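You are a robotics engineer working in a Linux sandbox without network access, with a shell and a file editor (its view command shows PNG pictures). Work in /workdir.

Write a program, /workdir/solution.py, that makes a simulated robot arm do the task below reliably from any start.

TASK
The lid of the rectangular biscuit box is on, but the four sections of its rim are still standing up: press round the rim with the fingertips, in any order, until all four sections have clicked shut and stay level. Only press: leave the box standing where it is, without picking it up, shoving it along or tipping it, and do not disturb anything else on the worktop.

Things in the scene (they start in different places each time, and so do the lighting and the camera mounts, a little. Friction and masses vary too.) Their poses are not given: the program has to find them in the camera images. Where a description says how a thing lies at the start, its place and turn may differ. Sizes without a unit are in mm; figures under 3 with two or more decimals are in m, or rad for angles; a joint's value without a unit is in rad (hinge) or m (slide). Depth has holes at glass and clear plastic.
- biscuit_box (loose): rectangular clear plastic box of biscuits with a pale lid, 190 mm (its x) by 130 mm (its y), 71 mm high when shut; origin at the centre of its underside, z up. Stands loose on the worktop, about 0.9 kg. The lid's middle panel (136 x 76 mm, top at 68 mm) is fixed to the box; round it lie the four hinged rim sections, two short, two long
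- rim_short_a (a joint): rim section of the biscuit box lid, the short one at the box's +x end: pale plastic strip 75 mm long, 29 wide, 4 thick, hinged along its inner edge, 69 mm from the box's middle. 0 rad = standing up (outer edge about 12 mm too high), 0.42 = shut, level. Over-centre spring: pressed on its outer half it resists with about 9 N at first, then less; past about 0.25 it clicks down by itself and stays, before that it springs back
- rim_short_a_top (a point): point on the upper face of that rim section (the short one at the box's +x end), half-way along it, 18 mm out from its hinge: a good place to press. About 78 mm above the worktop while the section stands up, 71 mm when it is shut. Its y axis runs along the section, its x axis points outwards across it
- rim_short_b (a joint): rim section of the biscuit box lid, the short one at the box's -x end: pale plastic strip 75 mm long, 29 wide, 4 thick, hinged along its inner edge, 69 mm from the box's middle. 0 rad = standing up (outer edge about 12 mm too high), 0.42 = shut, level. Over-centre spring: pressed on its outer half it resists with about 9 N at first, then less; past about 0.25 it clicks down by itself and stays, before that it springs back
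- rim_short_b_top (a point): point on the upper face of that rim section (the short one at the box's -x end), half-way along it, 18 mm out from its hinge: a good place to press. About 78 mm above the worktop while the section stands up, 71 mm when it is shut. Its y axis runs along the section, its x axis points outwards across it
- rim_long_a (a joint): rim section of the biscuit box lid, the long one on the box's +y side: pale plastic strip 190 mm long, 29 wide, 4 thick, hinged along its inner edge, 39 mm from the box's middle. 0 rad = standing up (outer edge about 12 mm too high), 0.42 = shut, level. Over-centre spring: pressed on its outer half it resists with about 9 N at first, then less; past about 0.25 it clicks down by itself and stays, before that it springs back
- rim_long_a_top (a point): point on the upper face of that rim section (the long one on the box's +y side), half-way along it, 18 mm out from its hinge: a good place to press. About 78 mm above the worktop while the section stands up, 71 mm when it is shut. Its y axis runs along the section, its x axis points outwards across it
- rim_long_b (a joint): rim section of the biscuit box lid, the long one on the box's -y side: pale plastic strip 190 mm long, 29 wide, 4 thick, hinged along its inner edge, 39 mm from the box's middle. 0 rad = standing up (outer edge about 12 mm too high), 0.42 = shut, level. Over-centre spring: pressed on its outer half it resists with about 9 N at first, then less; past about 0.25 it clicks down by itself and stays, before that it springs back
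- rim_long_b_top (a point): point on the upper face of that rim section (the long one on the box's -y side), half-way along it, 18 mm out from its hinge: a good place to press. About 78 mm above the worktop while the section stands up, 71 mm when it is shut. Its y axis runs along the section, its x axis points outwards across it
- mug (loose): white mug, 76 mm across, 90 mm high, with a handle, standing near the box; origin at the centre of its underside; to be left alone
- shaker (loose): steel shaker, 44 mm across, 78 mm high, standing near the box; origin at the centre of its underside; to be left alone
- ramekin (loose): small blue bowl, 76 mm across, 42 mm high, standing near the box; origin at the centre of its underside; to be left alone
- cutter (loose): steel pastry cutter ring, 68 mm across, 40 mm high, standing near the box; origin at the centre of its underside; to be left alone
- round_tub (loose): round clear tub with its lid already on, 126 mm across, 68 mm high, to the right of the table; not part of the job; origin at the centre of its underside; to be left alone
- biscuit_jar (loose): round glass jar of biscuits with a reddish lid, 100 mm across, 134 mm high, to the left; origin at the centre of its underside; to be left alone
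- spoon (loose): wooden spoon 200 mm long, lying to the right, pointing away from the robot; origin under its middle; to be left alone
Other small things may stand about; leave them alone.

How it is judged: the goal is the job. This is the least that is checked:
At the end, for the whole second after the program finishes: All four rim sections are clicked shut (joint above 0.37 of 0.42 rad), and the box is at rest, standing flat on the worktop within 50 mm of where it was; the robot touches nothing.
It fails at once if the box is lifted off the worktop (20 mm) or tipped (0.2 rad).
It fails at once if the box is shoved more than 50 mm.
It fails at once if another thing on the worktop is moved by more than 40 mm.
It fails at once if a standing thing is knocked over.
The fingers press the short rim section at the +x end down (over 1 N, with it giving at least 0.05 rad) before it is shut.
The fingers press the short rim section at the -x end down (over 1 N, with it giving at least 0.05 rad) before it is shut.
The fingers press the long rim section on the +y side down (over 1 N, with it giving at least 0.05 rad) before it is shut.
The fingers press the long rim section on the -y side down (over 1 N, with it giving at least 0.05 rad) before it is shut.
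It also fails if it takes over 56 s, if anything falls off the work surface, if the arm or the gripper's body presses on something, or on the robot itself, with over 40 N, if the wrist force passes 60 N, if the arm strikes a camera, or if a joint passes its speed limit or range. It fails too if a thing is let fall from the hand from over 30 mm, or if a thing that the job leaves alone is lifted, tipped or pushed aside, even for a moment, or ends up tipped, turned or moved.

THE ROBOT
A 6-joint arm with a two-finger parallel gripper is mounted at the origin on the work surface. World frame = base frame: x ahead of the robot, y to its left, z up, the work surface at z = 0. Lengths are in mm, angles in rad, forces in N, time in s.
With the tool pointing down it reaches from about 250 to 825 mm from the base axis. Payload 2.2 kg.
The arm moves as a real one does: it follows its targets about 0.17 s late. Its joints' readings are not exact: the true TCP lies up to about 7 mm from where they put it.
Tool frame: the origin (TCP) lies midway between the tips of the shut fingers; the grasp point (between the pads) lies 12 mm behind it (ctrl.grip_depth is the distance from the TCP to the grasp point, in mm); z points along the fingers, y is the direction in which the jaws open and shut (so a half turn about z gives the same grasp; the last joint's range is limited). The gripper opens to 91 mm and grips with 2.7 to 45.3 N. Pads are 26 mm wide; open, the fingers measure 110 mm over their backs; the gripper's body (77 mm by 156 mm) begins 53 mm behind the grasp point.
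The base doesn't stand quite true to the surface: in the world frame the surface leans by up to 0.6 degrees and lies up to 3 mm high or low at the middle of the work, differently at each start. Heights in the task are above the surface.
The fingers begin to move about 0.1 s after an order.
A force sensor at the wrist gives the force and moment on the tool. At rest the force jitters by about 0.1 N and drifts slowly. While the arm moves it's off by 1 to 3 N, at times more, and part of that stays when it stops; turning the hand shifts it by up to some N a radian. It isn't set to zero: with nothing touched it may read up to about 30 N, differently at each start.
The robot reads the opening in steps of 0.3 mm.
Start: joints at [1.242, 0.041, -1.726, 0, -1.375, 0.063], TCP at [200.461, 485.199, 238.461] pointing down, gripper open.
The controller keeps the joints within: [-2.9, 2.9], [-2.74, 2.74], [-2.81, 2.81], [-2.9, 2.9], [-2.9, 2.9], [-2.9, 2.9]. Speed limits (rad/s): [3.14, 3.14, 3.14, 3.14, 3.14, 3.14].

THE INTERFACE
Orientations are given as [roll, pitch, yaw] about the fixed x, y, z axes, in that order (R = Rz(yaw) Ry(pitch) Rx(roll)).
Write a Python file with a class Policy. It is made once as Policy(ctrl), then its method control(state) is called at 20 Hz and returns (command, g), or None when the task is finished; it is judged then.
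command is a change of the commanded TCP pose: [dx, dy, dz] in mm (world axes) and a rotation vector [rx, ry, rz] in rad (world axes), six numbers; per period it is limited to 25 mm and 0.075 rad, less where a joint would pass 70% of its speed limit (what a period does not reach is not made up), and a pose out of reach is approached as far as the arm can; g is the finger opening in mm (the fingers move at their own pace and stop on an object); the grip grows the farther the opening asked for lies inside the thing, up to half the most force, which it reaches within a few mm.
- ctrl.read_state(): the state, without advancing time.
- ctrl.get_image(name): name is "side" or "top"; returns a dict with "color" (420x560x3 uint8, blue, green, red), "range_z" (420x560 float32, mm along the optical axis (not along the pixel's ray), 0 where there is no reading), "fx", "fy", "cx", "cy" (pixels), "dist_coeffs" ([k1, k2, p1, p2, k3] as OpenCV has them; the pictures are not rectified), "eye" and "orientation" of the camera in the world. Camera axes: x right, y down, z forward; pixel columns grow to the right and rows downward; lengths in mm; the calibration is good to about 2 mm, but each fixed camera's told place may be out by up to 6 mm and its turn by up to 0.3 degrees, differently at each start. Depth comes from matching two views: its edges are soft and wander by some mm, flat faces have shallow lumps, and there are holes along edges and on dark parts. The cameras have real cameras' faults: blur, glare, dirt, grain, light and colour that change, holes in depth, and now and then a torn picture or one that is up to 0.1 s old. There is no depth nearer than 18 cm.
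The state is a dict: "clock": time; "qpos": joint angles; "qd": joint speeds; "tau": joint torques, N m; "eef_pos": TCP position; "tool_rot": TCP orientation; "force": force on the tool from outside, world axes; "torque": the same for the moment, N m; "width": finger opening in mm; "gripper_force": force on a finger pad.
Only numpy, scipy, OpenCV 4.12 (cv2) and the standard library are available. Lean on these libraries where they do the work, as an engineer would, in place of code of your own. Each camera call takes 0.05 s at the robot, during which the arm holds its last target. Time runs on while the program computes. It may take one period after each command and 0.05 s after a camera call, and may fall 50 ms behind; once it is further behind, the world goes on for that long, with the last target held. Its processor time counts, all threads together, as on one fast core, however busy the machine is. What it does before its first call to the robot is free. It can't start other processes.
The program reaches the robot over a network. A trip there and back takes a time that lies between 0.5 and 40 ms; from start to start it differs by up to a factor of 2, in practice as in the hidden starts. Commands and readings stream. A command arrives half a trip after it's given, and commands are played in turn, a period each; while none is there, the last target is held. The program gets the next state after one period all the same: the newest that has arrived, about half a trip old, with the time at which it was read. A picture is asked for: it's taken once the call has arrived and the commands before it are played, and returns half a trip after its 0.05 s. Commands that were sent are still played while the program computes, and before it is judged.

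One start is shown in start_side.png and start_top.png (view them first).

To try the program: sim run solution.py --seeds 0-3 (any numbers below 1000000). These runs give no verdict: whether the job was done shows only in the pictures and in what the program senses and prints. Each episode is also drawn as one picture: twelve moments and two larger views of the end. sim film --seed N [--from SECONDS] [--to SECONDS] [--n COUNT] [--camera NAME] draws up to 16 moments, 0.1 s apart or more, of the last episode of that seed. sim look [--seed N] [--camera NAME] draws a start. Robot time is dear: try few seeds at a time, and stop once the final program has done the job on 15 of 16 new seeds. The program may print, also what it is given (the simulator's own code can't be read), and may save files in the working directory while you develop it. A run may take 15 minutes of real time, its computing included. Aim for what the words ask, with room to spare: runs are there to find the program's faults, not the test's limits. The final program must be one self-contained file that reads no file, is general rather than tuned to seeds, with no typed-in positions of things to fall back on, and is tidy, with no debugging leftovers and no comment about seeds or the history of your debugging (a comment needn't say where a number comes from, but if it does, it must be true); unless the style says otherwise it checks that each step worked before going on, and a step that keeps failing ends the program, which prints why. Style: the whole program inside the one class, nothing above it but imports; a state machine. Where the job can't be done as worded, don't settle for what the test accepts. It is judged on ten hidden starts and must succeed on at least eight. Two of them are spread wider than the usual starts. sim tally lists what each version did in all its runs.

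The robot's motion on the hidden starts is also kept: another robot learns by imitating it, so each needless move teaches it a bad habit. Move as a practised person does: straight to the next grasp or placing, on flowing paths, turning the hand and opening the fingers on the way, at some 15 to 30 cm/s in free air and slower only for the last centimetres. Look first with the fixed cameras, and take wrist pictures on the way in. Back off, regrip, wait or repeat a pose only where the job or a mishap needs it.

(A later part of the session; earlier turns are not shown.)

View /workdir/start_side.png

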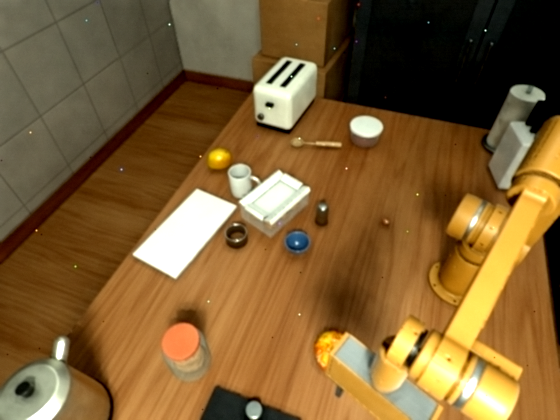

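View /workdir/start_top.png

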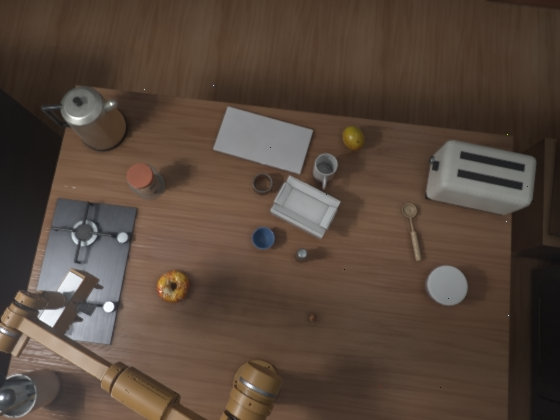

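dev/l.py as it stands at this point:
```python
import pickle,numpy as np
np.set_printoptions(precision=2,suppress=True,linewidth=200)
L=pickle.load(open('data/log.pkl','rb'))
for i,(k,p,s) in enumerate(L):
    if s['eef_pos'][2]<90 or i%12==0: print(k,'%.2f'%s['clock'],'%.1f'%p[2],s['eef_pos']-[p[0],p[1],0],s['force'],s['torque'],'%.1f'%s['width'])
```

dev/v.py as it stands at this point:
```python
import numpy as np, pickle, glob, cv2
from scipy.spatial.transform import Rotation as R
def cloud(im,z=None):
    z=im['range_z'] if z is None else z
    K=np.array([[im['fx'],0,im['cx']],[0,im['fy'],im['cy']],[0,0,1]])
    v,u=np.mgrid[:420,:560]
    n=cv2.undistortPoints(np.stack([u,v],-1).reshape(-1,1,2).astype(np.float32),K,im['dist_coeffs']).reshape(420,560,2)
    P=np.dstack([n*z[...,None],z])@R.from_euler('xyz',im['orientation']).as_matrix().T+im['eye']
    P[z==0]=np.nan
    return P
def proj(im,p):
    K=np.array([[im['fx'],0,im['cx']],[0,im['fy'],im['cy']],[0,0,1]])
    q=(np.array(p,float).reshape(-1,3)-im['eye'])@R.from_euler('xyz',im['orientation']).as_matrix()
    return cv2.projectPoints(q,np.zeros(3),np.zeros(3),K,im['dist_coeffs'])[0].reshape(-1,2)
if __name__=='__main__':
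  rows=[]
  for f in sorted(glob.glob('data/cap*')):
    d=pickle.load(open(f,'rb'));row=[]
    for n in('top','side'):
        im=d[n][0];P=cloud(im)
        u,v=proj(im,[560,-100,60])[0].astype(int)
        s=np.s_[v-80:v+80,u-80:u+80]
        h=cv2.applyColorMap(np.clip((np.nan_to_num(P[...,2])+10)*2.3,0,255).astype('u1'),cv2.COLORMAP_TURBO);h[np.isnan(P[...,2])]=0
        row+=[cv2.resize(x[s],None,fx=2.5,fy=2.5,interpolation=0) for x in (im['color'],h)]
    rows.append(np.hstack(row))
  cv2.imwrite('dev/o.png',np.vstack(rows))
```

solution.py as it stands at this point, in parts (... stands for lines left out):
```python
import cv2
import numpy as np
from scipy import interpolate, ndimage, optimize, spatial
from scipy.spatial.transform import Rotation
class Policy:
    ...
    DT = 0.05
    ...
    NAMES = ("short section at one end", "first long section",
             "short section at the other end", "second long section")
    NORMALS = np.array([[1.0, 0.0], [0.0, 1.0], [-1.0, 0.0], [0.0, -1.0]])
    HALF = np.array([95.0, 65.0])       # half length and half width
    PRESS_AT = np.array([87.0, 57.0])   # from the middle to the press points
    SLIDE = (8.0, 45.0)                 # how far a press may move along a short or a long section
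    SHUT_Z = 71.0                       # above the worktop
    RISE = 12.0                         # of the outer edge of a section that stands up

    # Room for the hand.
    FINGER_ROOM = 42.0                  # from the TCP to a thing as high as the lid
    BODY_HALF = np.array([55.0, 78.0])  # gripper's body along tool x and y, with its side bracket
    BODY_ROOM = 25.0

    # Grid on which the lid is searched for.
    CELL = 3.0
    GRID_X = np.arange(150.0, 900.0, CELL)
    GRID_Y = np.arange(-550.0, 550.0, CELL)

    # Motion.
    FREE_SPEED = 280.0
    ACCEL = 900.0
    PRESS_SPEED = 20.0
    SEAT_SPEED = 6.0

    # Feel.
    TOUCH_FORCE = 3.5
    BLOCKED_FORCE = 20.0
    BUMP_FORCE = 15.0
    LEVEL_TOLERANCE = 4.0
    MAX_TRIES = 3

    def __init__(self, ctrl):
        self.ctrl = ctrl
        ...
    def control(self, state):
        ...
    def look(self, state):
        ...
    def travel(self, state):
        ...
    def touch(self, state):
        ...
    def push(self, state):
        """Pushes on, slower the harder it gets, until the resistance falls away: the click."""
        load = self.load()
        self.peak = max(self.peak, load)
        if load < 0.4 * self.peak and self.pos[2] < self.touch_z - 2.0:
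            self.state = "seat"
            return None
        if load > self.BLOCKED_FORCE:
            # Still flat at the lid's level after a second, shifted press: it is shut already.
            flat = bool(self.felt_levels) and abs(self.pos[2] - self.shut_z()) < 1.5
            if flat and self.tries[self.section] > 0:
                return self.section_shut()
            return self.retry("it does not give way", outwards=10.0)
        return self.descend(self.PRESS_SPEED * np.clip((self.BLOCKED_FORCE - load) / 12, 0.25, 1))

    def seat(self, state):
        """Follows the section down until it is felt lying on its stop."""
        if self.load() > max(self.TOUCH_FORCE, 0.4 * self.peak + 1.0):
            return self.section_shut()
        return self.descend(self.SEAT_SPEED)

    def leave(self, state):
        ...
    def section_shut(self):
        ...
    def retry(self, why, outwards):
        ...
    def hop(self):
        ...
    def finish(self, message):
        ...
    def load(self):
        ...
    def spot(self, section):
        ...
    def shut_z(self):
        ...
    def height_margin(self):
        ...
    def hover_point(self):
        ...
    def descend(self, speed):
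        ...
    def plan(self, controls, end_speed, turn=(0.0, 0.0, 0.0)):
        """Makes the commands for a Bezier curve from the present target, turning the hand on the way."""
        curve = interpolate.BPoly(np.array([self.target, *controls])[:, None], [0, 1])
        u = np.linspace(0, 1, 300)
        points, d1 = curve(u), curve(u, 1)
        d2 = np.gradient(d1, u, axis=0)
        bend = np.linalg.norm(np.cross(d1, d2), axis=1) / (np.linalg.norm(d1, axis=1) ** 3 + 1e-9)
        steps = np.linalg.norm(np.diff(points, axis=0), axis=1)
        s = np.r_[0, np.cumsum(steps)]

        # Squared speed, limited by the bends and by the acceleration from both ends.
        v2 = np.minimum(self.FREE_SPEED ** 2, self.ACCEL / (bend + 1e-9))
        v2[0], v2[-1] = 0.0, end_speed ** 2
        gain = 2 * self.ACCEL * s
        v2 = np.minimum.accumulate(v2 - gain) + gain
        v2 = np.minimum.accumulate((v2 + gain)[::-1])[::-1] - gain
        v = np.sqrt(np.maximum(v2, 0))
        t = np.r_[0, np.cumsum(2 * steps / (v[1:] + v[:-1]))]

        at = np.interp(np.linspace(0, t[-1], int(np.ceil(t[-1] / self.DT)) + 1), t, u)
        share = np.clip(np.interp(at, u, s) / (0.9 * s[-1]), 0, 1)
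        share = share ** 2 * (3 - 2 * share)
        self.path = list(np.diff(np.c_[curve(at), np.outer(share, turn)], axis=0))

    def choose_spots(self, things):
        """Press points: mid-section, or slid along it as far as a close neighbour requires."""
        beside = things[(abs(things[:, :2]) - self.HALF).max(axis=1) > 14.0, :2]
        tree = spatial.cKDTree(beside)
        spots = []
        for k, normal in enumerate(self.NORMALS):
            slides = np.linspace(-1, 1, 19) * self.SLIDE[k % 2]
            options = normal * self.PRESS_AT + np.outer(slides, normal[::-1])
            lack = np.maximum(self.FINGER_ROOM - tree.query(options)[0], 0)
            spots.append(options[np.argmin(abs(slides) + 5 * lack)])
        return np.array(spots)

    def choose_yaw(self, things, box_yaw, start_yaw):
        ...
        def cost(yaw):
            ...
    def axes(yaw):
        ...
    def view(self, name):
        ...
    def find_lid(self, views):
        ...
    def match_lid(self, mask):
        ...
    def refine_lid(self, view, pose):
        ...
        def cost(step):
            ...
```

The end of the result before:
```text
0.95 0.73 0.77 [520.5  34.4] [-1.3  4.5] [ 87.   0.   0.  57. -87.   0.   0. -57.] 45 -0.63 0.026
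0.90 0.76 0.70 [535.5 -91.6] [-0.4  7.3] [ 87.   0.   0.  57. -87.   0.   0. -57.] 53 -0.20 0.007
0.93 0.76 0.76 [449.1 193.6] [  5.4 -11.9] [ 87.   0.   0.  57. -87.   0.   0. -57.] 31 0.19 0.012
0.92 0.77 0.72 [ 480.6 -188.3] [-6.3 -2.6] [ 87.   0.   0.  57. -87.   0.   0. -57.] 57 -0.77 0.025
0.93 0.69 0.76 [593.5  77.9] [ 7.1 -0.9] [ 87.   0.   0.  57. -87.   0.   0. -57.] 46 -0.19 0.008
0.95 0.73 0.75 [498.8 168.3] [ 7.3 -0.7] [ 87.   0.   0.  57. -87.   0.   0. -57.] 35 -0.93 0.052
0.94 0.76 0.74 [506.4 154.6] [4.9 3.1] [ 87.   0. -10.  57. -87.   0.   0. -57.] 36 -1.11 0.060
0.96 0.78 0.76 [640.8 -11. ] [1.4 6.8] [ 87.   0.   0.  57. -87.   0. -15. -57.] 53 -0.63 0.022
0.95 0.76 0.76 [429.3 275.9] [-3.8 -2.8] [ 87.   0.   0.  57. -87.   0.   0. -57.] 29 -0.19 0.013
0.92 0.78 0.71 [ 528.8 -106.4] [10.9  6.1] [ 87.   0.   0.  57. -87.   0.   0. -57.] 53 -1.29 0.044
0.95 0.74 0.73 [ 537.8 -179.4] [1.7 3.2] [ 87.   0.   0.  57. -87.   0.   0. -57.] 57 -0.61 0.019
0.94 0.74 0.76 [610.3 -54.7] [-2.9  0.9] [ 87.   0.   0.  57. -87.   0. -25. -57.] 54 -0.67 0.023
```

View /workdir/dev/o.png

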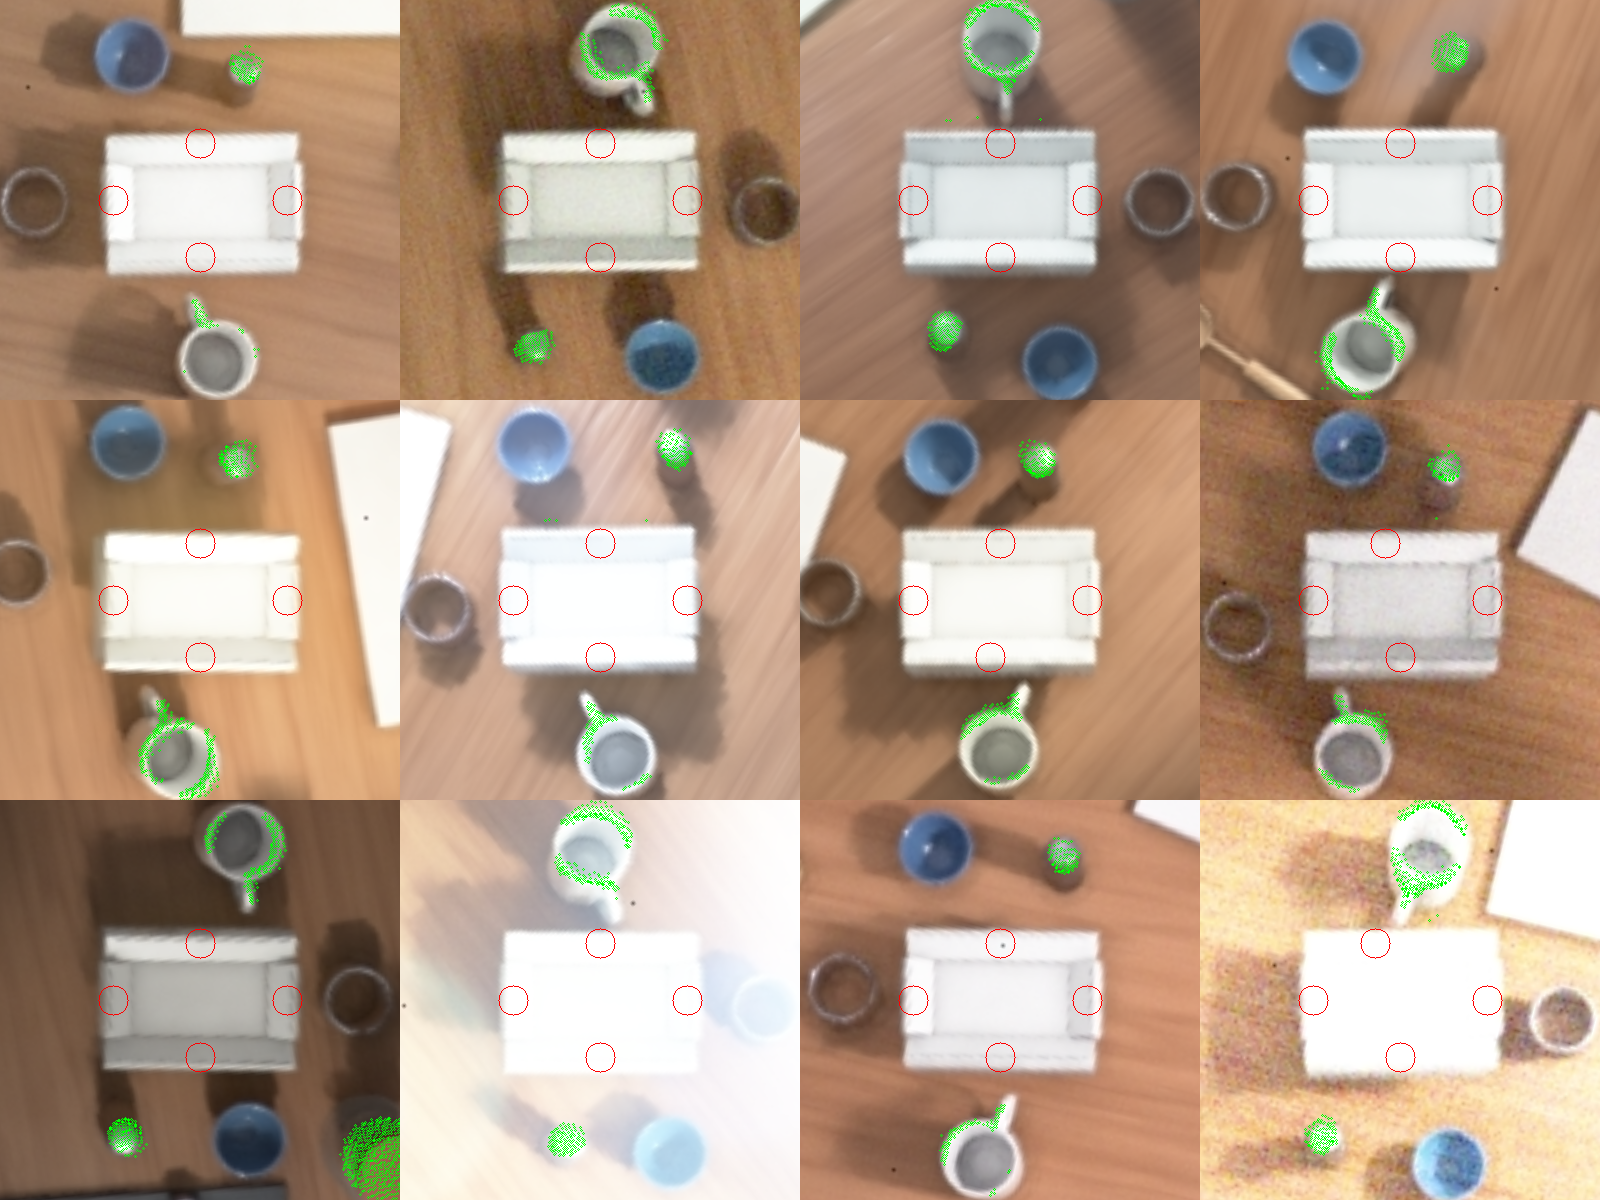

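```bash
cd /workdir; python3 - <<'E'
s=open('solution.py').read()
s=s.replace("FINGER_ROOM = 42.0                  # from the TCP to a thing as high as the lid","FINGER_ROOM = 60.0                  # from the TCP to a neighbour; depth can miss a thin handle")
s=s.replace("max(axis=1) > 14.0","max(axis=1) > 22.0")
s=s.replace("""        at = np.interp(np.linspace(0, t[-1], int(np.ceil(t[-1] / self.DT)) + 1), t, u)
""","""        duration = max(t[-1], np.linalg.norm(turn) / self.MEAN_TURN_RATE)
        at = np.interp(np.linspace(0, t[-1], int(np.ceil(duration / self.DT)) + 1), t, u)
""")
s=s.replace("    ACCEL = 900.0\n","    ACCEL = 900.0\n    MEAN_TURN_RATE = 0.6\n")
open('solution.py','w').write(s)
E
cat > dev/wrap.py <<'E'
exec(open('/workdir/solution.py').read())
import pickle,time
Base=Policy
class Policy(Base):
    OFF=np.zeros(2)
    def find_lid(s,views):
        f=super().find_lid(views); s.v0=views; s.f0=[p.copy() for _,p in f]
        return [(v,p+[*(s.OFF@s.axes(p[2])),0]) for v,p in f]
    def section_shut(s):
        print(' sec',s.section,'t %.1f touch %.1f seat %.1f travel %.1f peak %.1f'%(s.t,s.touch_z,s.pos[2],s.touch_z-s.pos[2],s.peak),'seen %.1f'%s.seen_level,'xyerr',(s.pos[:2]-s.spot(s.section)).round(1),s.spots[s.section])
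        return super().section_shut()
    def control(s,st):
        s.t=st['clock']
        if not hasattr(s,'log'): s.log=[];s.post=None
        if s.post is None:
            r=super().control(st)
            if r is not None:
                s.log.append((s.state,s.target.copy(),st,s.load()));return r
            print(' done at',s.t)
            pickle.dump(s.log,open('/workdir/data/log_%d.pkl'%time.time_ns(),'wb'))
            s.plan([s.target+[0,0,150],np.array([200,-380,300.]) if s.centre[1]<0 else np.array([200,450,260.])],0);s.post=s.path+[np.zeros(6)]*8
        if s.post: return s.post.pop(0),0
        V=[s.view(n) for n in('top','side')]
        for v0,v,p in zip(s.v0,V,s.f0):
            out=[]
            for w in (v0,v):
                q=(w['things'][:,:2]-p[:2])@s.axes(p[2]).T;h=w['things'][:,2]
                mid=np.median(h[(abs(q)<[55,28]).all(1)])
                out.append([round(float(np.median(h[(abs(q@n-abs(n)@s.PRESS_AT)<6)&(abs(q@n[::-1])<(30,80)[k%2])])-mid),1) for k,n in enumerate(s.NORMALS)])
            print(' rim above panel before/after',*out,'moved',(s.refine_lid(v,p)[1]-p).round(2))
E
sim run dev/wrap.py --seeds 0-3
```

```text
seed 0: ran (15.98 s, 0.06 s of it while the program computed)
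  peaks (forces smoothed over 0.04 s; joint_speed as a share of its limit): {'wrist_N': 11.28, 'joint_speed': 0.26}
  printed:
     sec 0 t 5.0 touch 85.2 seat 74.1 travel 11.1 peak 8.0 seen 71.4 xyerr [0.2 0.4] [87.  0.]
     sec 1 t 7.0 touch 84.2 seat 73.4 travel 10.8 peak 6.5 seen 71.4 xyerr [ 1.4 -0.7] [30. 57.]
     sec 2 t 9.3 touch 84.2 seat 73.5 travel 10.7 peak 4.7 seen 71.4 xyerr [0.8 0.2] [-87.   0.]
     sec 3 t 11.4 touch 84.8 seat 74.0 travel 10.8 peak 6.8 seen 71.4 xyerr [-0.2  1. ] [  0. -57.]
    All four rim sections are shut and level.
     done at 11.9917
     rim above panel before/after [9.1, 8.1, 10.0, 10.5] [-0.2, 1.6, 2.0, 1.0] moved [ 2.66 -1.53  0.01]
     rim above panel before/after [8.7, 4.8, 9.6, 6.7] [-0.0, -0.7, 2.4, -0.0] moved [2.99 6.74 0.02]
seed 1: ran (14.4 s, 0.06 s of it while the program computed)
  peaks (forces smoothed over 0.04 s; joint_speed as a share of its limit): {'wrist_N': 16.59, 'joint_speed': 0.25}
  printed:
     sec 0 t 3.6 touch 83.9 seat 72.8 travel 11.1 peak 6.8 seen 71.4 xyerr [-0.4  0.3] [87.  0.]
     sec 1 t 5.8 touch 84.3 seat 73.0 travel 11.3 peak 7.4 seen 71.4 xyerr [0.2 0.4] [ 0. 57.]
     sec 2 t 7.9 touch 80.5 seat 72.0 travel 8.5 peak 7.7 seen 71.4 xyerr [3.  0.4] [-87.   0.]
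     sec 3 t 9.8 touch 82.7 seat 71.8 travel 10.9 peak 4.8 seen 71.4 xyerr [-0.1  0.3] [-25. -57.]
    All four rim sections are shut and level.
     done at 10.4
     rim above panel before/after [7.2, 10.8, 6.4, 5.5] [-3.9, 0.5, 1.3, 1.1] moved [ 2.99 -2.47  0.02]
     rim above panel before/after [13.3, 12.1, 7.2, 11.0] [3.5, 2.9, 2.2, 3.5] moved [-0.02  4.62  0.  ]
seed 2: ran (16.07 s, 0.06 s of it while the program computed)
  peaks (forces smoothed over 0.04 s; joint_speed as a share of its limit): {'wrist_N': 9.96, 'joint_speed': 0.22}
  printed:
     sec 1 t 4.9 touch 82.5 seat 71.2 travel 11.3 peak 7.6 seen 72.6 xyerr [0.  0.9] [ 0. 57.]
     sec 2 t 6.9 touch 81.2 seat 70.8 travel 10.4 peak 8.0 seen 72.6 xyerr [0.1 0.2] [-87.   0.]
     sec 3 t 9.0 touch 79.7 seat 70.4 travel 9.3 peak 6.5 seen 72.6 xyerr [ 2.2 -0.9] [  0. -57.]
     sec 0 t 11.0 touch 82.1 seat 70.8 travel 11.3 peak 5.2 seen 72.6 xyerr [0.4 0.5] [87.  0.]
    All four rim sections are shut and level.
     done at 11.6333
     rim above panel before/after [9.8, 12.2, 11.9, 7.6] [2.8, 3.1, 5.0, 0.8] moved [-1.5  -0.73  0.01]
     rim above panel before/after [5.3, 8.4, 10.0, 5.3] [2.0, 2.2, 3.7, -0.1] moved [-0.7   7.97  0.01]
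seed 3: ran (15.43 s, 0.06 s of it while the program computed)
  peaks (forces smoothed over 0.04 s; joint_speed as a share of its limit): {'wrist_N': 10.54, 'joint_speed': 0.2}
  printed:
     sec 1 t 4.4 touch 80.2 seat 69.4 travel 10.9 peak 8.6 seen 70.0 xyerr [0.3 0.1] [40. 57.]
     sec 2 t 6.6 touch 80.3 seat 69.3 travel 11.0 peak 6.6 seen 70.0 xyerr [ 1.5 -0.3] [-87.   0.]
     sec 3 t 8.6 touch 81.2 seat 70.0 travel 11.1 peak 5.4 seen 70.0 xyerr [0.8 0.5] [  0. -57.]
     sec 0 t 10.5 touch 80.8 seat 70.0 travel 10.8 peak 6.1 seen 70.0 xyerr [-0.8  0.7] [87.  0.]
    All four rim sections are shut and level.
     done at 11.1417
     rim above panel before/after [7.4, 5.6, 8.9, 6.0] [0.7, -4.4, -0.9, 2.0] moved [2.73 0.21 0.01]
     rim above panel before/after [7.3, 12.6, 6.4, 8.0] [1.5, 4.8, -1.3, 3.6] moved [1.57 7.19 0.01]
seed 0 drawn, picture: /workdir/pics/film_18_0.png
seed 1 drawn, picture: /workdir/pics/film_18_1.png
seed 2 drawn, picture: /workdir/pics/film_18_2.png
seed 3 drawn, picture: /workdir/pics/film_18_3.png
4 run
```

```bash
cd /workdir; cat > dev/l.py <<'E'
import pickle,numpy as np,glob,sys
for f in sorted(glob.glob('data/log_*'))[-int(sys.argv[1]):]:
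    L=pickle.load(open(f,'rb'));prev=None
    for k,p,s,l in L:
        if k!=prev: print(('\n' if k=='travel' else '')+'|'+k,end=' ')
        if k!='travel' or l>2.5: print('%.1f'%l,end=' ')
        prev=k
    print()
E
python3 dev/l.py 4
```

View /workdir/pics/film_18_1.png

```text

|travel |touch 0.0 0.5 1.5 1.2 1.3 0.5 -0.1 0.1 0.1 0.1 0.1 -0.1 0.0 -0.0 -0.1 0.0 0.3 0.3 0.2 3.4 |push 7.7 8.6 7.7 5.9 4.3 |seat 2.3 0.7 -0.1 -0.0 0.1 -0.1 -0.2 -0.1 0.1 0.3 3.2 
|travel 4.7 6.7 7.5 7.5 7.5 |touch 0.0 -0.1 -0.1 -0.9 -1.0 -0.5 -0.3 0.2 0.2 -0.1 0.1 0.0 -0.1 -0.0 1.3 |push 6.2 6.4 6.6 6.2 5.4 4.5 3.9 |seat 2.2 0.3 -0.4 
|travel 4.4 10.4 10.5 10.6 10.6 |touch 0.0 0.3 0.4 -0.1 0.1 0.2 0.0 0.2 0.1 0.1 0.4 0.2 0.0 0.3 |push 5.4 4.9 4.3 3.8 3.5 2.8 2.9 |seat 1.5 -0.2 -0.4 
|travel 6.8 7.5 8.0 7.9 7.9 |touch 0.0 0.1 0.3 0.2 0.4 -0.0 0.1 0.1 -0.1 -0.1 -0.1 0.2 3.3 |push 6.1 5.7 5.7 5.1 4.2 3.3 |seat 1.2 -0.4 -0.9 -0.1 |leave 6.1 6.1 6.0 6.1 6.1 -0.9 -1.5 -2.4 -1.1 -0.5 0.2 -0.8 

|travel |touch 0.0 -0.0 1.1 0.9 0.4 -0.2 0.6 -0.2 0.4 0.0 0.2 0.2 -0.2 -0.3 0.3 0.3 -0.0 |push 6.9 8.0 7.8 5.8 4.0 |seat 2.5 0.7 -0.4 -0.3 -0.3 -0.1 -0.0 0.0 -0.1 -0.0 -0.1 2.5 
|travel 5.1 6.9 8.5 8.5 8.5 |touch 0.0 -0.5 -1.6 -0.5 -0.5 -0.3 -0.1 -0.2 0.0 -0.1 0.0 0.1 0.0 -0.0 1.7 |push 6.0 6.5 6.0 6.0 5.3 4.3 3.7 |seat 2.2 0.8 0.0 
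|travel 10.2 11.4 11.2 11.3 11.3 5.8 |touch 0.0 -0.0 -0.3 -0.7 -0.7 -0.1 -0.0 0.1 0.1 -0.3 0.4 0.2 -0.2 2.5 |push 4.7 4.0 3.4 2.9 2.5 |seat 1.5 0.7 0.7 -0.3 0.1 -0.1 -0.1 -0.1 2.1 2.6 2.9 
|travel 4.0 8.0 8.7 8.4 8.3 |touch 0.0 0.9 0.9 0.2 -0.3 -0.1 0.4 0.0 0.2 0.3 0.2 0.5 0.2 0.7 |push 6.8 6.8 5.8 4.8 3.9 |seat 2.2 0.6 -0.6 -0.5 -0.4 1.7 |leave 4.4 5.2 6.7 6.5 6.8 -0.3 -0.3 -1.5 -0.8 -0.1 -0.8 -0.1 

|travel |touch 0.0 0.9 0.6 0.1 -0.2 0.3 0.6 0.6 0.9 0.5 0.1 -0.3 -0.0 0.3 0.2 0.3 0.3 -0.2 1.2 |push 6.8 6.5 5.9 5.7 4.7 2.8 |seat 1.1 -0.4 -0.6 -0.3 -0.2 -0.4 2.4 
|travel 4.0 5.3 6.3 6.3 6.1 |touch 0.0 -0.8 -1.0 -0.7 -0.4 -0.1 -0.4 0.1 0.1 -0.0 0.0 -0.2 |push 4.9 7.4 7.3 6.4 4.6 |seat 2.5 1.2 -0.2 -0.4 -0.3 -0.1 -0.0 -0.2 -0.3 -0.3 -0.2 1.1 
|travel 4.2 6.1 7.5 7.7 7.8 |touch 0.0 0.2 -0.1 -1.2 -0.6 -0.3 0.1 -0.0 -0.2 0.3 0.4 -0.2 -0.1 -0.2 0.2 0.2 3.4 |push 7.7 7.0 6.5 5.9 4.9 4.3 |seat 3.1 -0.1 
|travel 12.8 16.0 16.8 16.5 16.5 |touch 0.0 -0.8 -0.5 -0.4 0.2 -0.1 0.1 0.1 0.1 0.2 0.5 0.4 0.3 0.1 0.7 |push 4.8 4.3 4.1 4.5 4.3 3.1 |seat 1.5 0.3 |leave 8.6 12.1 12.7 12.6 12.5 2.2 -0.7 -0.6 -0.0 0.4 0.2 0.4 

|travel |touch 0.0 0.5 0.4 0.0 -0.0 0.5 0.6 0.5 0.3 0.1 -0.0 -0.0 0.2 -0.1 0.1 0.2 0.2 -0.0 -0.2 -0.4 -0.3 |push 6.0 7.4 7.6 7.2 5.6 4.2 |seat 2.5 0.9 -0.1 -0.1 -0.1 -0.1 0.1 -0.2 1.6 3.3 
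|travel 4.6 6.6 7.3 7.5 7.3 |touch 0.0 0.0 -0.4 -0.5 -0.7 -0.2 0.4 0.3 0.2 0.2 -0.1 -0.2 -0.3 |push 4.5 8.0 7.9 7.4 5.3 3.5 |seat 1.2 -0.4 -0.4 0.0 0.1 
|travel 5.8 6.9 7.1 7.3 7.2 |touch 0.0 -0.2 -0.0 0.4 0.3 0.7 0.8 0.5 0.4 0.1 -0.1 -0.2 -0.2 -0.1 -0.2 1.6 |push 6.5 6.3 6.2 5.6 4.1 3.2 |seat 2.2 1.3 -0.3 -0.1 
|travel 9.2 9.3 9.1 9.2 9.3 |touch 0.0 -0.1 -0.2 0.4 0.5 0.4 0.3 -0.1 0.1 -0.1 -0.2 0.2 0.3 -0.1 0.8 |push 5.2 4.0 3.9 3.4 3.7 3.3 2.4 |seat 0.7 -0.1 |leave 7.7 9.5 9.7 10.0 9.8 4.3 -1.2 -1.9 -1.1 -0.3 -0.1 -0.8
```

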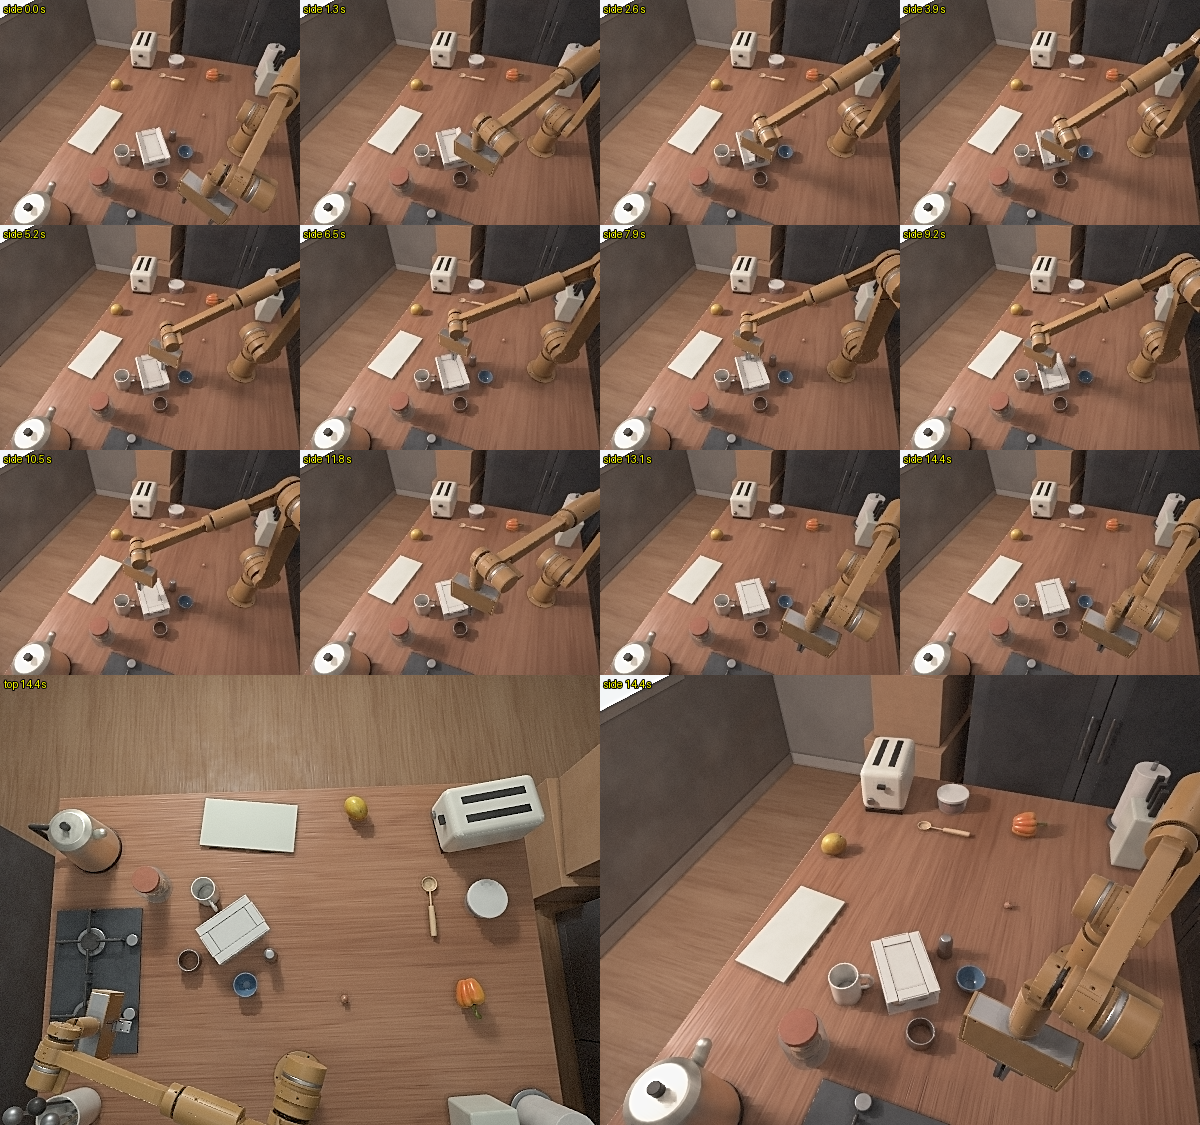

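```bash
cd /workdir; python3 - <<'E'
s=open('solution.py').read()
s=s.replace("    TOUCH_FORCE = 3.5\n","    TOUCH_FORCE = 2.5\n    LEAST_RESISTANCE = 3.3              # a smaller peak is the sensor's error, not a section\n")
s=s.replace("""            self.state = "seat"
""","""            self.state = "seat" if self.peak > self.LEAST_RESISTANCE else "touch"
""")
s=s.replace("if self.load() > max(self.TOUCH_FORCE, 0.4 * self.peak + 1.0):","if self.load() > max(self.LEAST_RESISTANCE, 0.4 * self.peak + 1.0):")
open('solution.py','w').write(s)
w=open('dev/wrap.py').read()
w=w.replace("s.log=[];s.post=None","s.log=[];s.post=None;s.im0=s.ctrl.get_image('top')")
w+='''        import sys;sys.path.insert(0,'/workdir/dev');from v import proj
        p=s.f0[0];y,x=np.mgrid[-200:200:.7,-200:200:.7];w=np.dstack([x,y])@s.axes(p[2])+p[:2]
        uv=proj(s.im0,np.dstack([w,x*0+70])).reshape(*x.shape,2).astype('f4')
        a,b=[cv2.remap(i['color'],uv,None,2) for i in (s.im0,s.ctrl.get_image('top'))]
        cv2.imwrite('/workdir/dev/ba_%d.png'%time.time_ns(),np.hstack([a,b,np.dstack([a[...,1],a[...,1],b[...,1]])]))
'''
w=w.replace("        import sys;sys.path.insert(0,'/workdir/dev');from v import proj\n","        G={'__name__':'v'};exec(open('/workdir/dev/v.py').read(),G);proj=G['proj']\n")
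open('dev/wrap.py','w').write(w)
open('dev/w1.py','w').write(w.replace("OFF=np.zeros(2)","OFF=np.array([13.,-13])"))
open('dev/w2.py','w').write(w.replace("OFF=np.zeros(2)","OFF=np.array([-26.,26])"))
E
sim run dev/wrap.py --seeds 3; sim run dev/w1.py --seeds 4; sim run dev/w2.py --seeds 2; python3 dev/l.py 1; python3 -c "
import cv2,numpy as np,glob
cv2.imwrite('dev/o.png',np.vstack([cv2.imread(f) for f in sorted(glob.glob('dev/ba_*'))]))"
```

View /workdir/dev/o.png

```text
seed 3: ran (15.67 s, 0.17 s of it while the program computed)
  peaks (forces smoothed over 0.04 s; joint_speed as a share of its limit): {'wrist_N': 10.85, 'joint_speed': 0.2}
  printed:
     sec 1 t 4.5 touch 80.7 seat 69.4 travel 11.3 peak 8.8 seen 70.0 xyerr [0.3 0.1] [35. 57.]
     sec 2 t 6.6 touch 80.3 seat 69.2 travel 11.1 peak 6.7 seen 70.0 xyerr [ 1.5 -0.2] [-87.   0.]
     sec 3 t 8.6 touch 81.2 seat 70.1 travel 11.1 peak 5.4 seen 70.0 xyerr [0.8 0.8] [  0. -57.]
     sec 0 t 10.6 touch 81.3 seat 70.0 travel 11.2 peak 6.2 seen 70.0 xyerr [-0.7  0.6] [87.  0.]
    All four rim sections are shut and level.
     done at 11.1917
     rim above panel before/after [7.0, 6.0, 9.2, 8.0] [2.0, -3.9, 0.3, 0.9] moved [ 2.8  -0.57  0.01]
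     rim above panel before/after [6.8, 12.7, 5.2, 8.3] [1.1, 4.3, -1.3, 2.0] moved [0.46 6.76 0.03]
seed 3 drawn, picture: /workdir/pics/film_19_3.png
1 run
seed 4: ran (15.75 s, 0.2 s of it while the program computed)
  peaks (forces smoothed over 0.04 s; joint_speed as a share of its limit): {'wrist_N': 10.29, 'joint_speed': 0.22}
  printed:
     sec 2 t 4.2 touch 84.8 seat 74.9 travel 9.9 peak 8.2 seen 68.6 xyerr [0.  0.2] [-87.   0.]
     sec 3 t 6.3 touch 85.5 seat 74.2 travel 11.4 peak 6.4 seen 68.6 xyerr [1.9 0.1] [-10. -57.]
     sec 0 t 8.5 touch 84.9 seat 73.6 travel 11.4 peak 4.6 seen 68.6 xyerr [0.7 0.8] [87.  0.]
     sec 1 t 10.5 touch 83.8 seat 74.1 travel 9.7 peak 7.3 seen 68.6 xyerr [-0.  1.] [10. 57.]
    All four rim sections are shut and level.
     done at 11.1083
     rim above panel before/after [3.3, 8.5, 13.2, 8.8] [-5.4, 0.9, 3.0, -0.8] moved [-0.01  1.28  0.03]
     rim above panel before/after [10.8, 10.1, 9.0, 8.3] [3.8, 2.5, 0.4, 1.0] moved [0.1  7.94 0.01]
seed 4 drawn, picture: /workdir/pics/film_20_4.png
1 run
seed 2: ran (18.52 s, 0.19 s of it while the program computed)
  peaks (forces smoothed over 0.04 s; joint_speed as a share of its limit): {'wrist_N': 30.83, 'joint_speed': 0.22}
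  printed:
    Pressing the first long section again: the fingers passed beside it.
     sec 1 t 8.1 touch 80.5 seat 67.6 travel 12.9 peak 7.5 seen 72.6 xyerr [0.4 0.7] [10. 57.]
     sec 2 t 10.0 touch 81.7 seat 70.7 travel 11.0 peak 7.9 seen 72.6 xyerr [0.3 0.2] [-87.   0.]
    Pressing the short section at the other end again: it does not lie level with the others.
    Pressing the short section at the other end again: it does not give way.
    Stopped: the short section at the other end will not shut: the fingers passed beside it.
     done at 14.4333
     rim above panel before/after [8.8, 10.7, 10.7, 6.2] [10.2, 0.5, 2.2, 8.6] moved [ 2.21 -4.93 -0.  ]
     rim above panel before/after [5.7, 8.7, 10.1, 5.3] [8.6, 2.2, 2.0, 7.0] moved [1.43 2.8  0.01]
seed 2 drawn, picture: /workdir/pics/film_21_2.png
1 run

|travel |touch 0.0 -0.5 0.3 -0.0 -0.3 -0.4 0.2 0.2 0.1 0.1 0.1 0.0 0.0 0.2 -0.1 0.1 0.2 0.3 -0.0 -0.2 -0.4 -0.2 -0.1 0.1 0.1 0.1 -0.1 -0.1 -0.1 0.3 0.1 0.1 0.1 0.1 0.2 -0.3 -0.2 -0.0 -0.3 -0.9 -0.5 -0.4 -0.1 -0.2 0.2 
|travel |touch 0.0 -0.4 -0.6 -0.3 -0.2 -0.2 -0.1 -0.2 0.0 0.3 0.0 -0.2 0.0 -0.3 -0.0 -0.0 0.4 0.6 0.6 0.4 -0.2 0.0 0.7 |push 2.6 5.6 7.3 7.5 6.3 5.3 3.6 |seat 2.4 1.0 -1.1 -2.0 1.2 1.8 1.9 2.2 2.5 2.8 3.4 4.0 
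|travel 4.3 4.3 3.8 3.8 3.2 |touch 0.0 0.2 -0.3 -0.4 -0.4 -0.1 0.3 0.5 0.5 0.8 |push 7.7 7.9 7.6 5.5 3.5 |seat 1.0 0.0 0.0 -0.0 -0.1 -0.1 1.3 
|travel 4.7 6.4 7.2 7.3 7.2 |touch 0.0 -1.0 -1.3 -0.5 0.2 0.2 0.2 0.2 0.2 0.1 0.0 0.2 -0.2 -0.1 -0.1 0.2 -0.4 -0.2 0.2 0.1 |push 11.0 16.7 
|travel 22.1 26.7 29.0 29.1 28.6 12.5 |touch 0.0 0.4 0.4 -0.0 -0.2 -0.6 -0.3 0.2 0.3 0.0 0.1 0.1 0.1 -0.1 -0.3 -0.2 -0.3 0.1 -0.3 0.0 -0.0 -0.1 -0.1 -0.0 0.2 0.0 -0.1 0.3 0.1 0.0 -0.0 |leave 0.2 0.0 -0.2 -0.3 -0.4 -0.6 -0.2 -0.7 -0.9 -0.6 -0.5 -0.8
```

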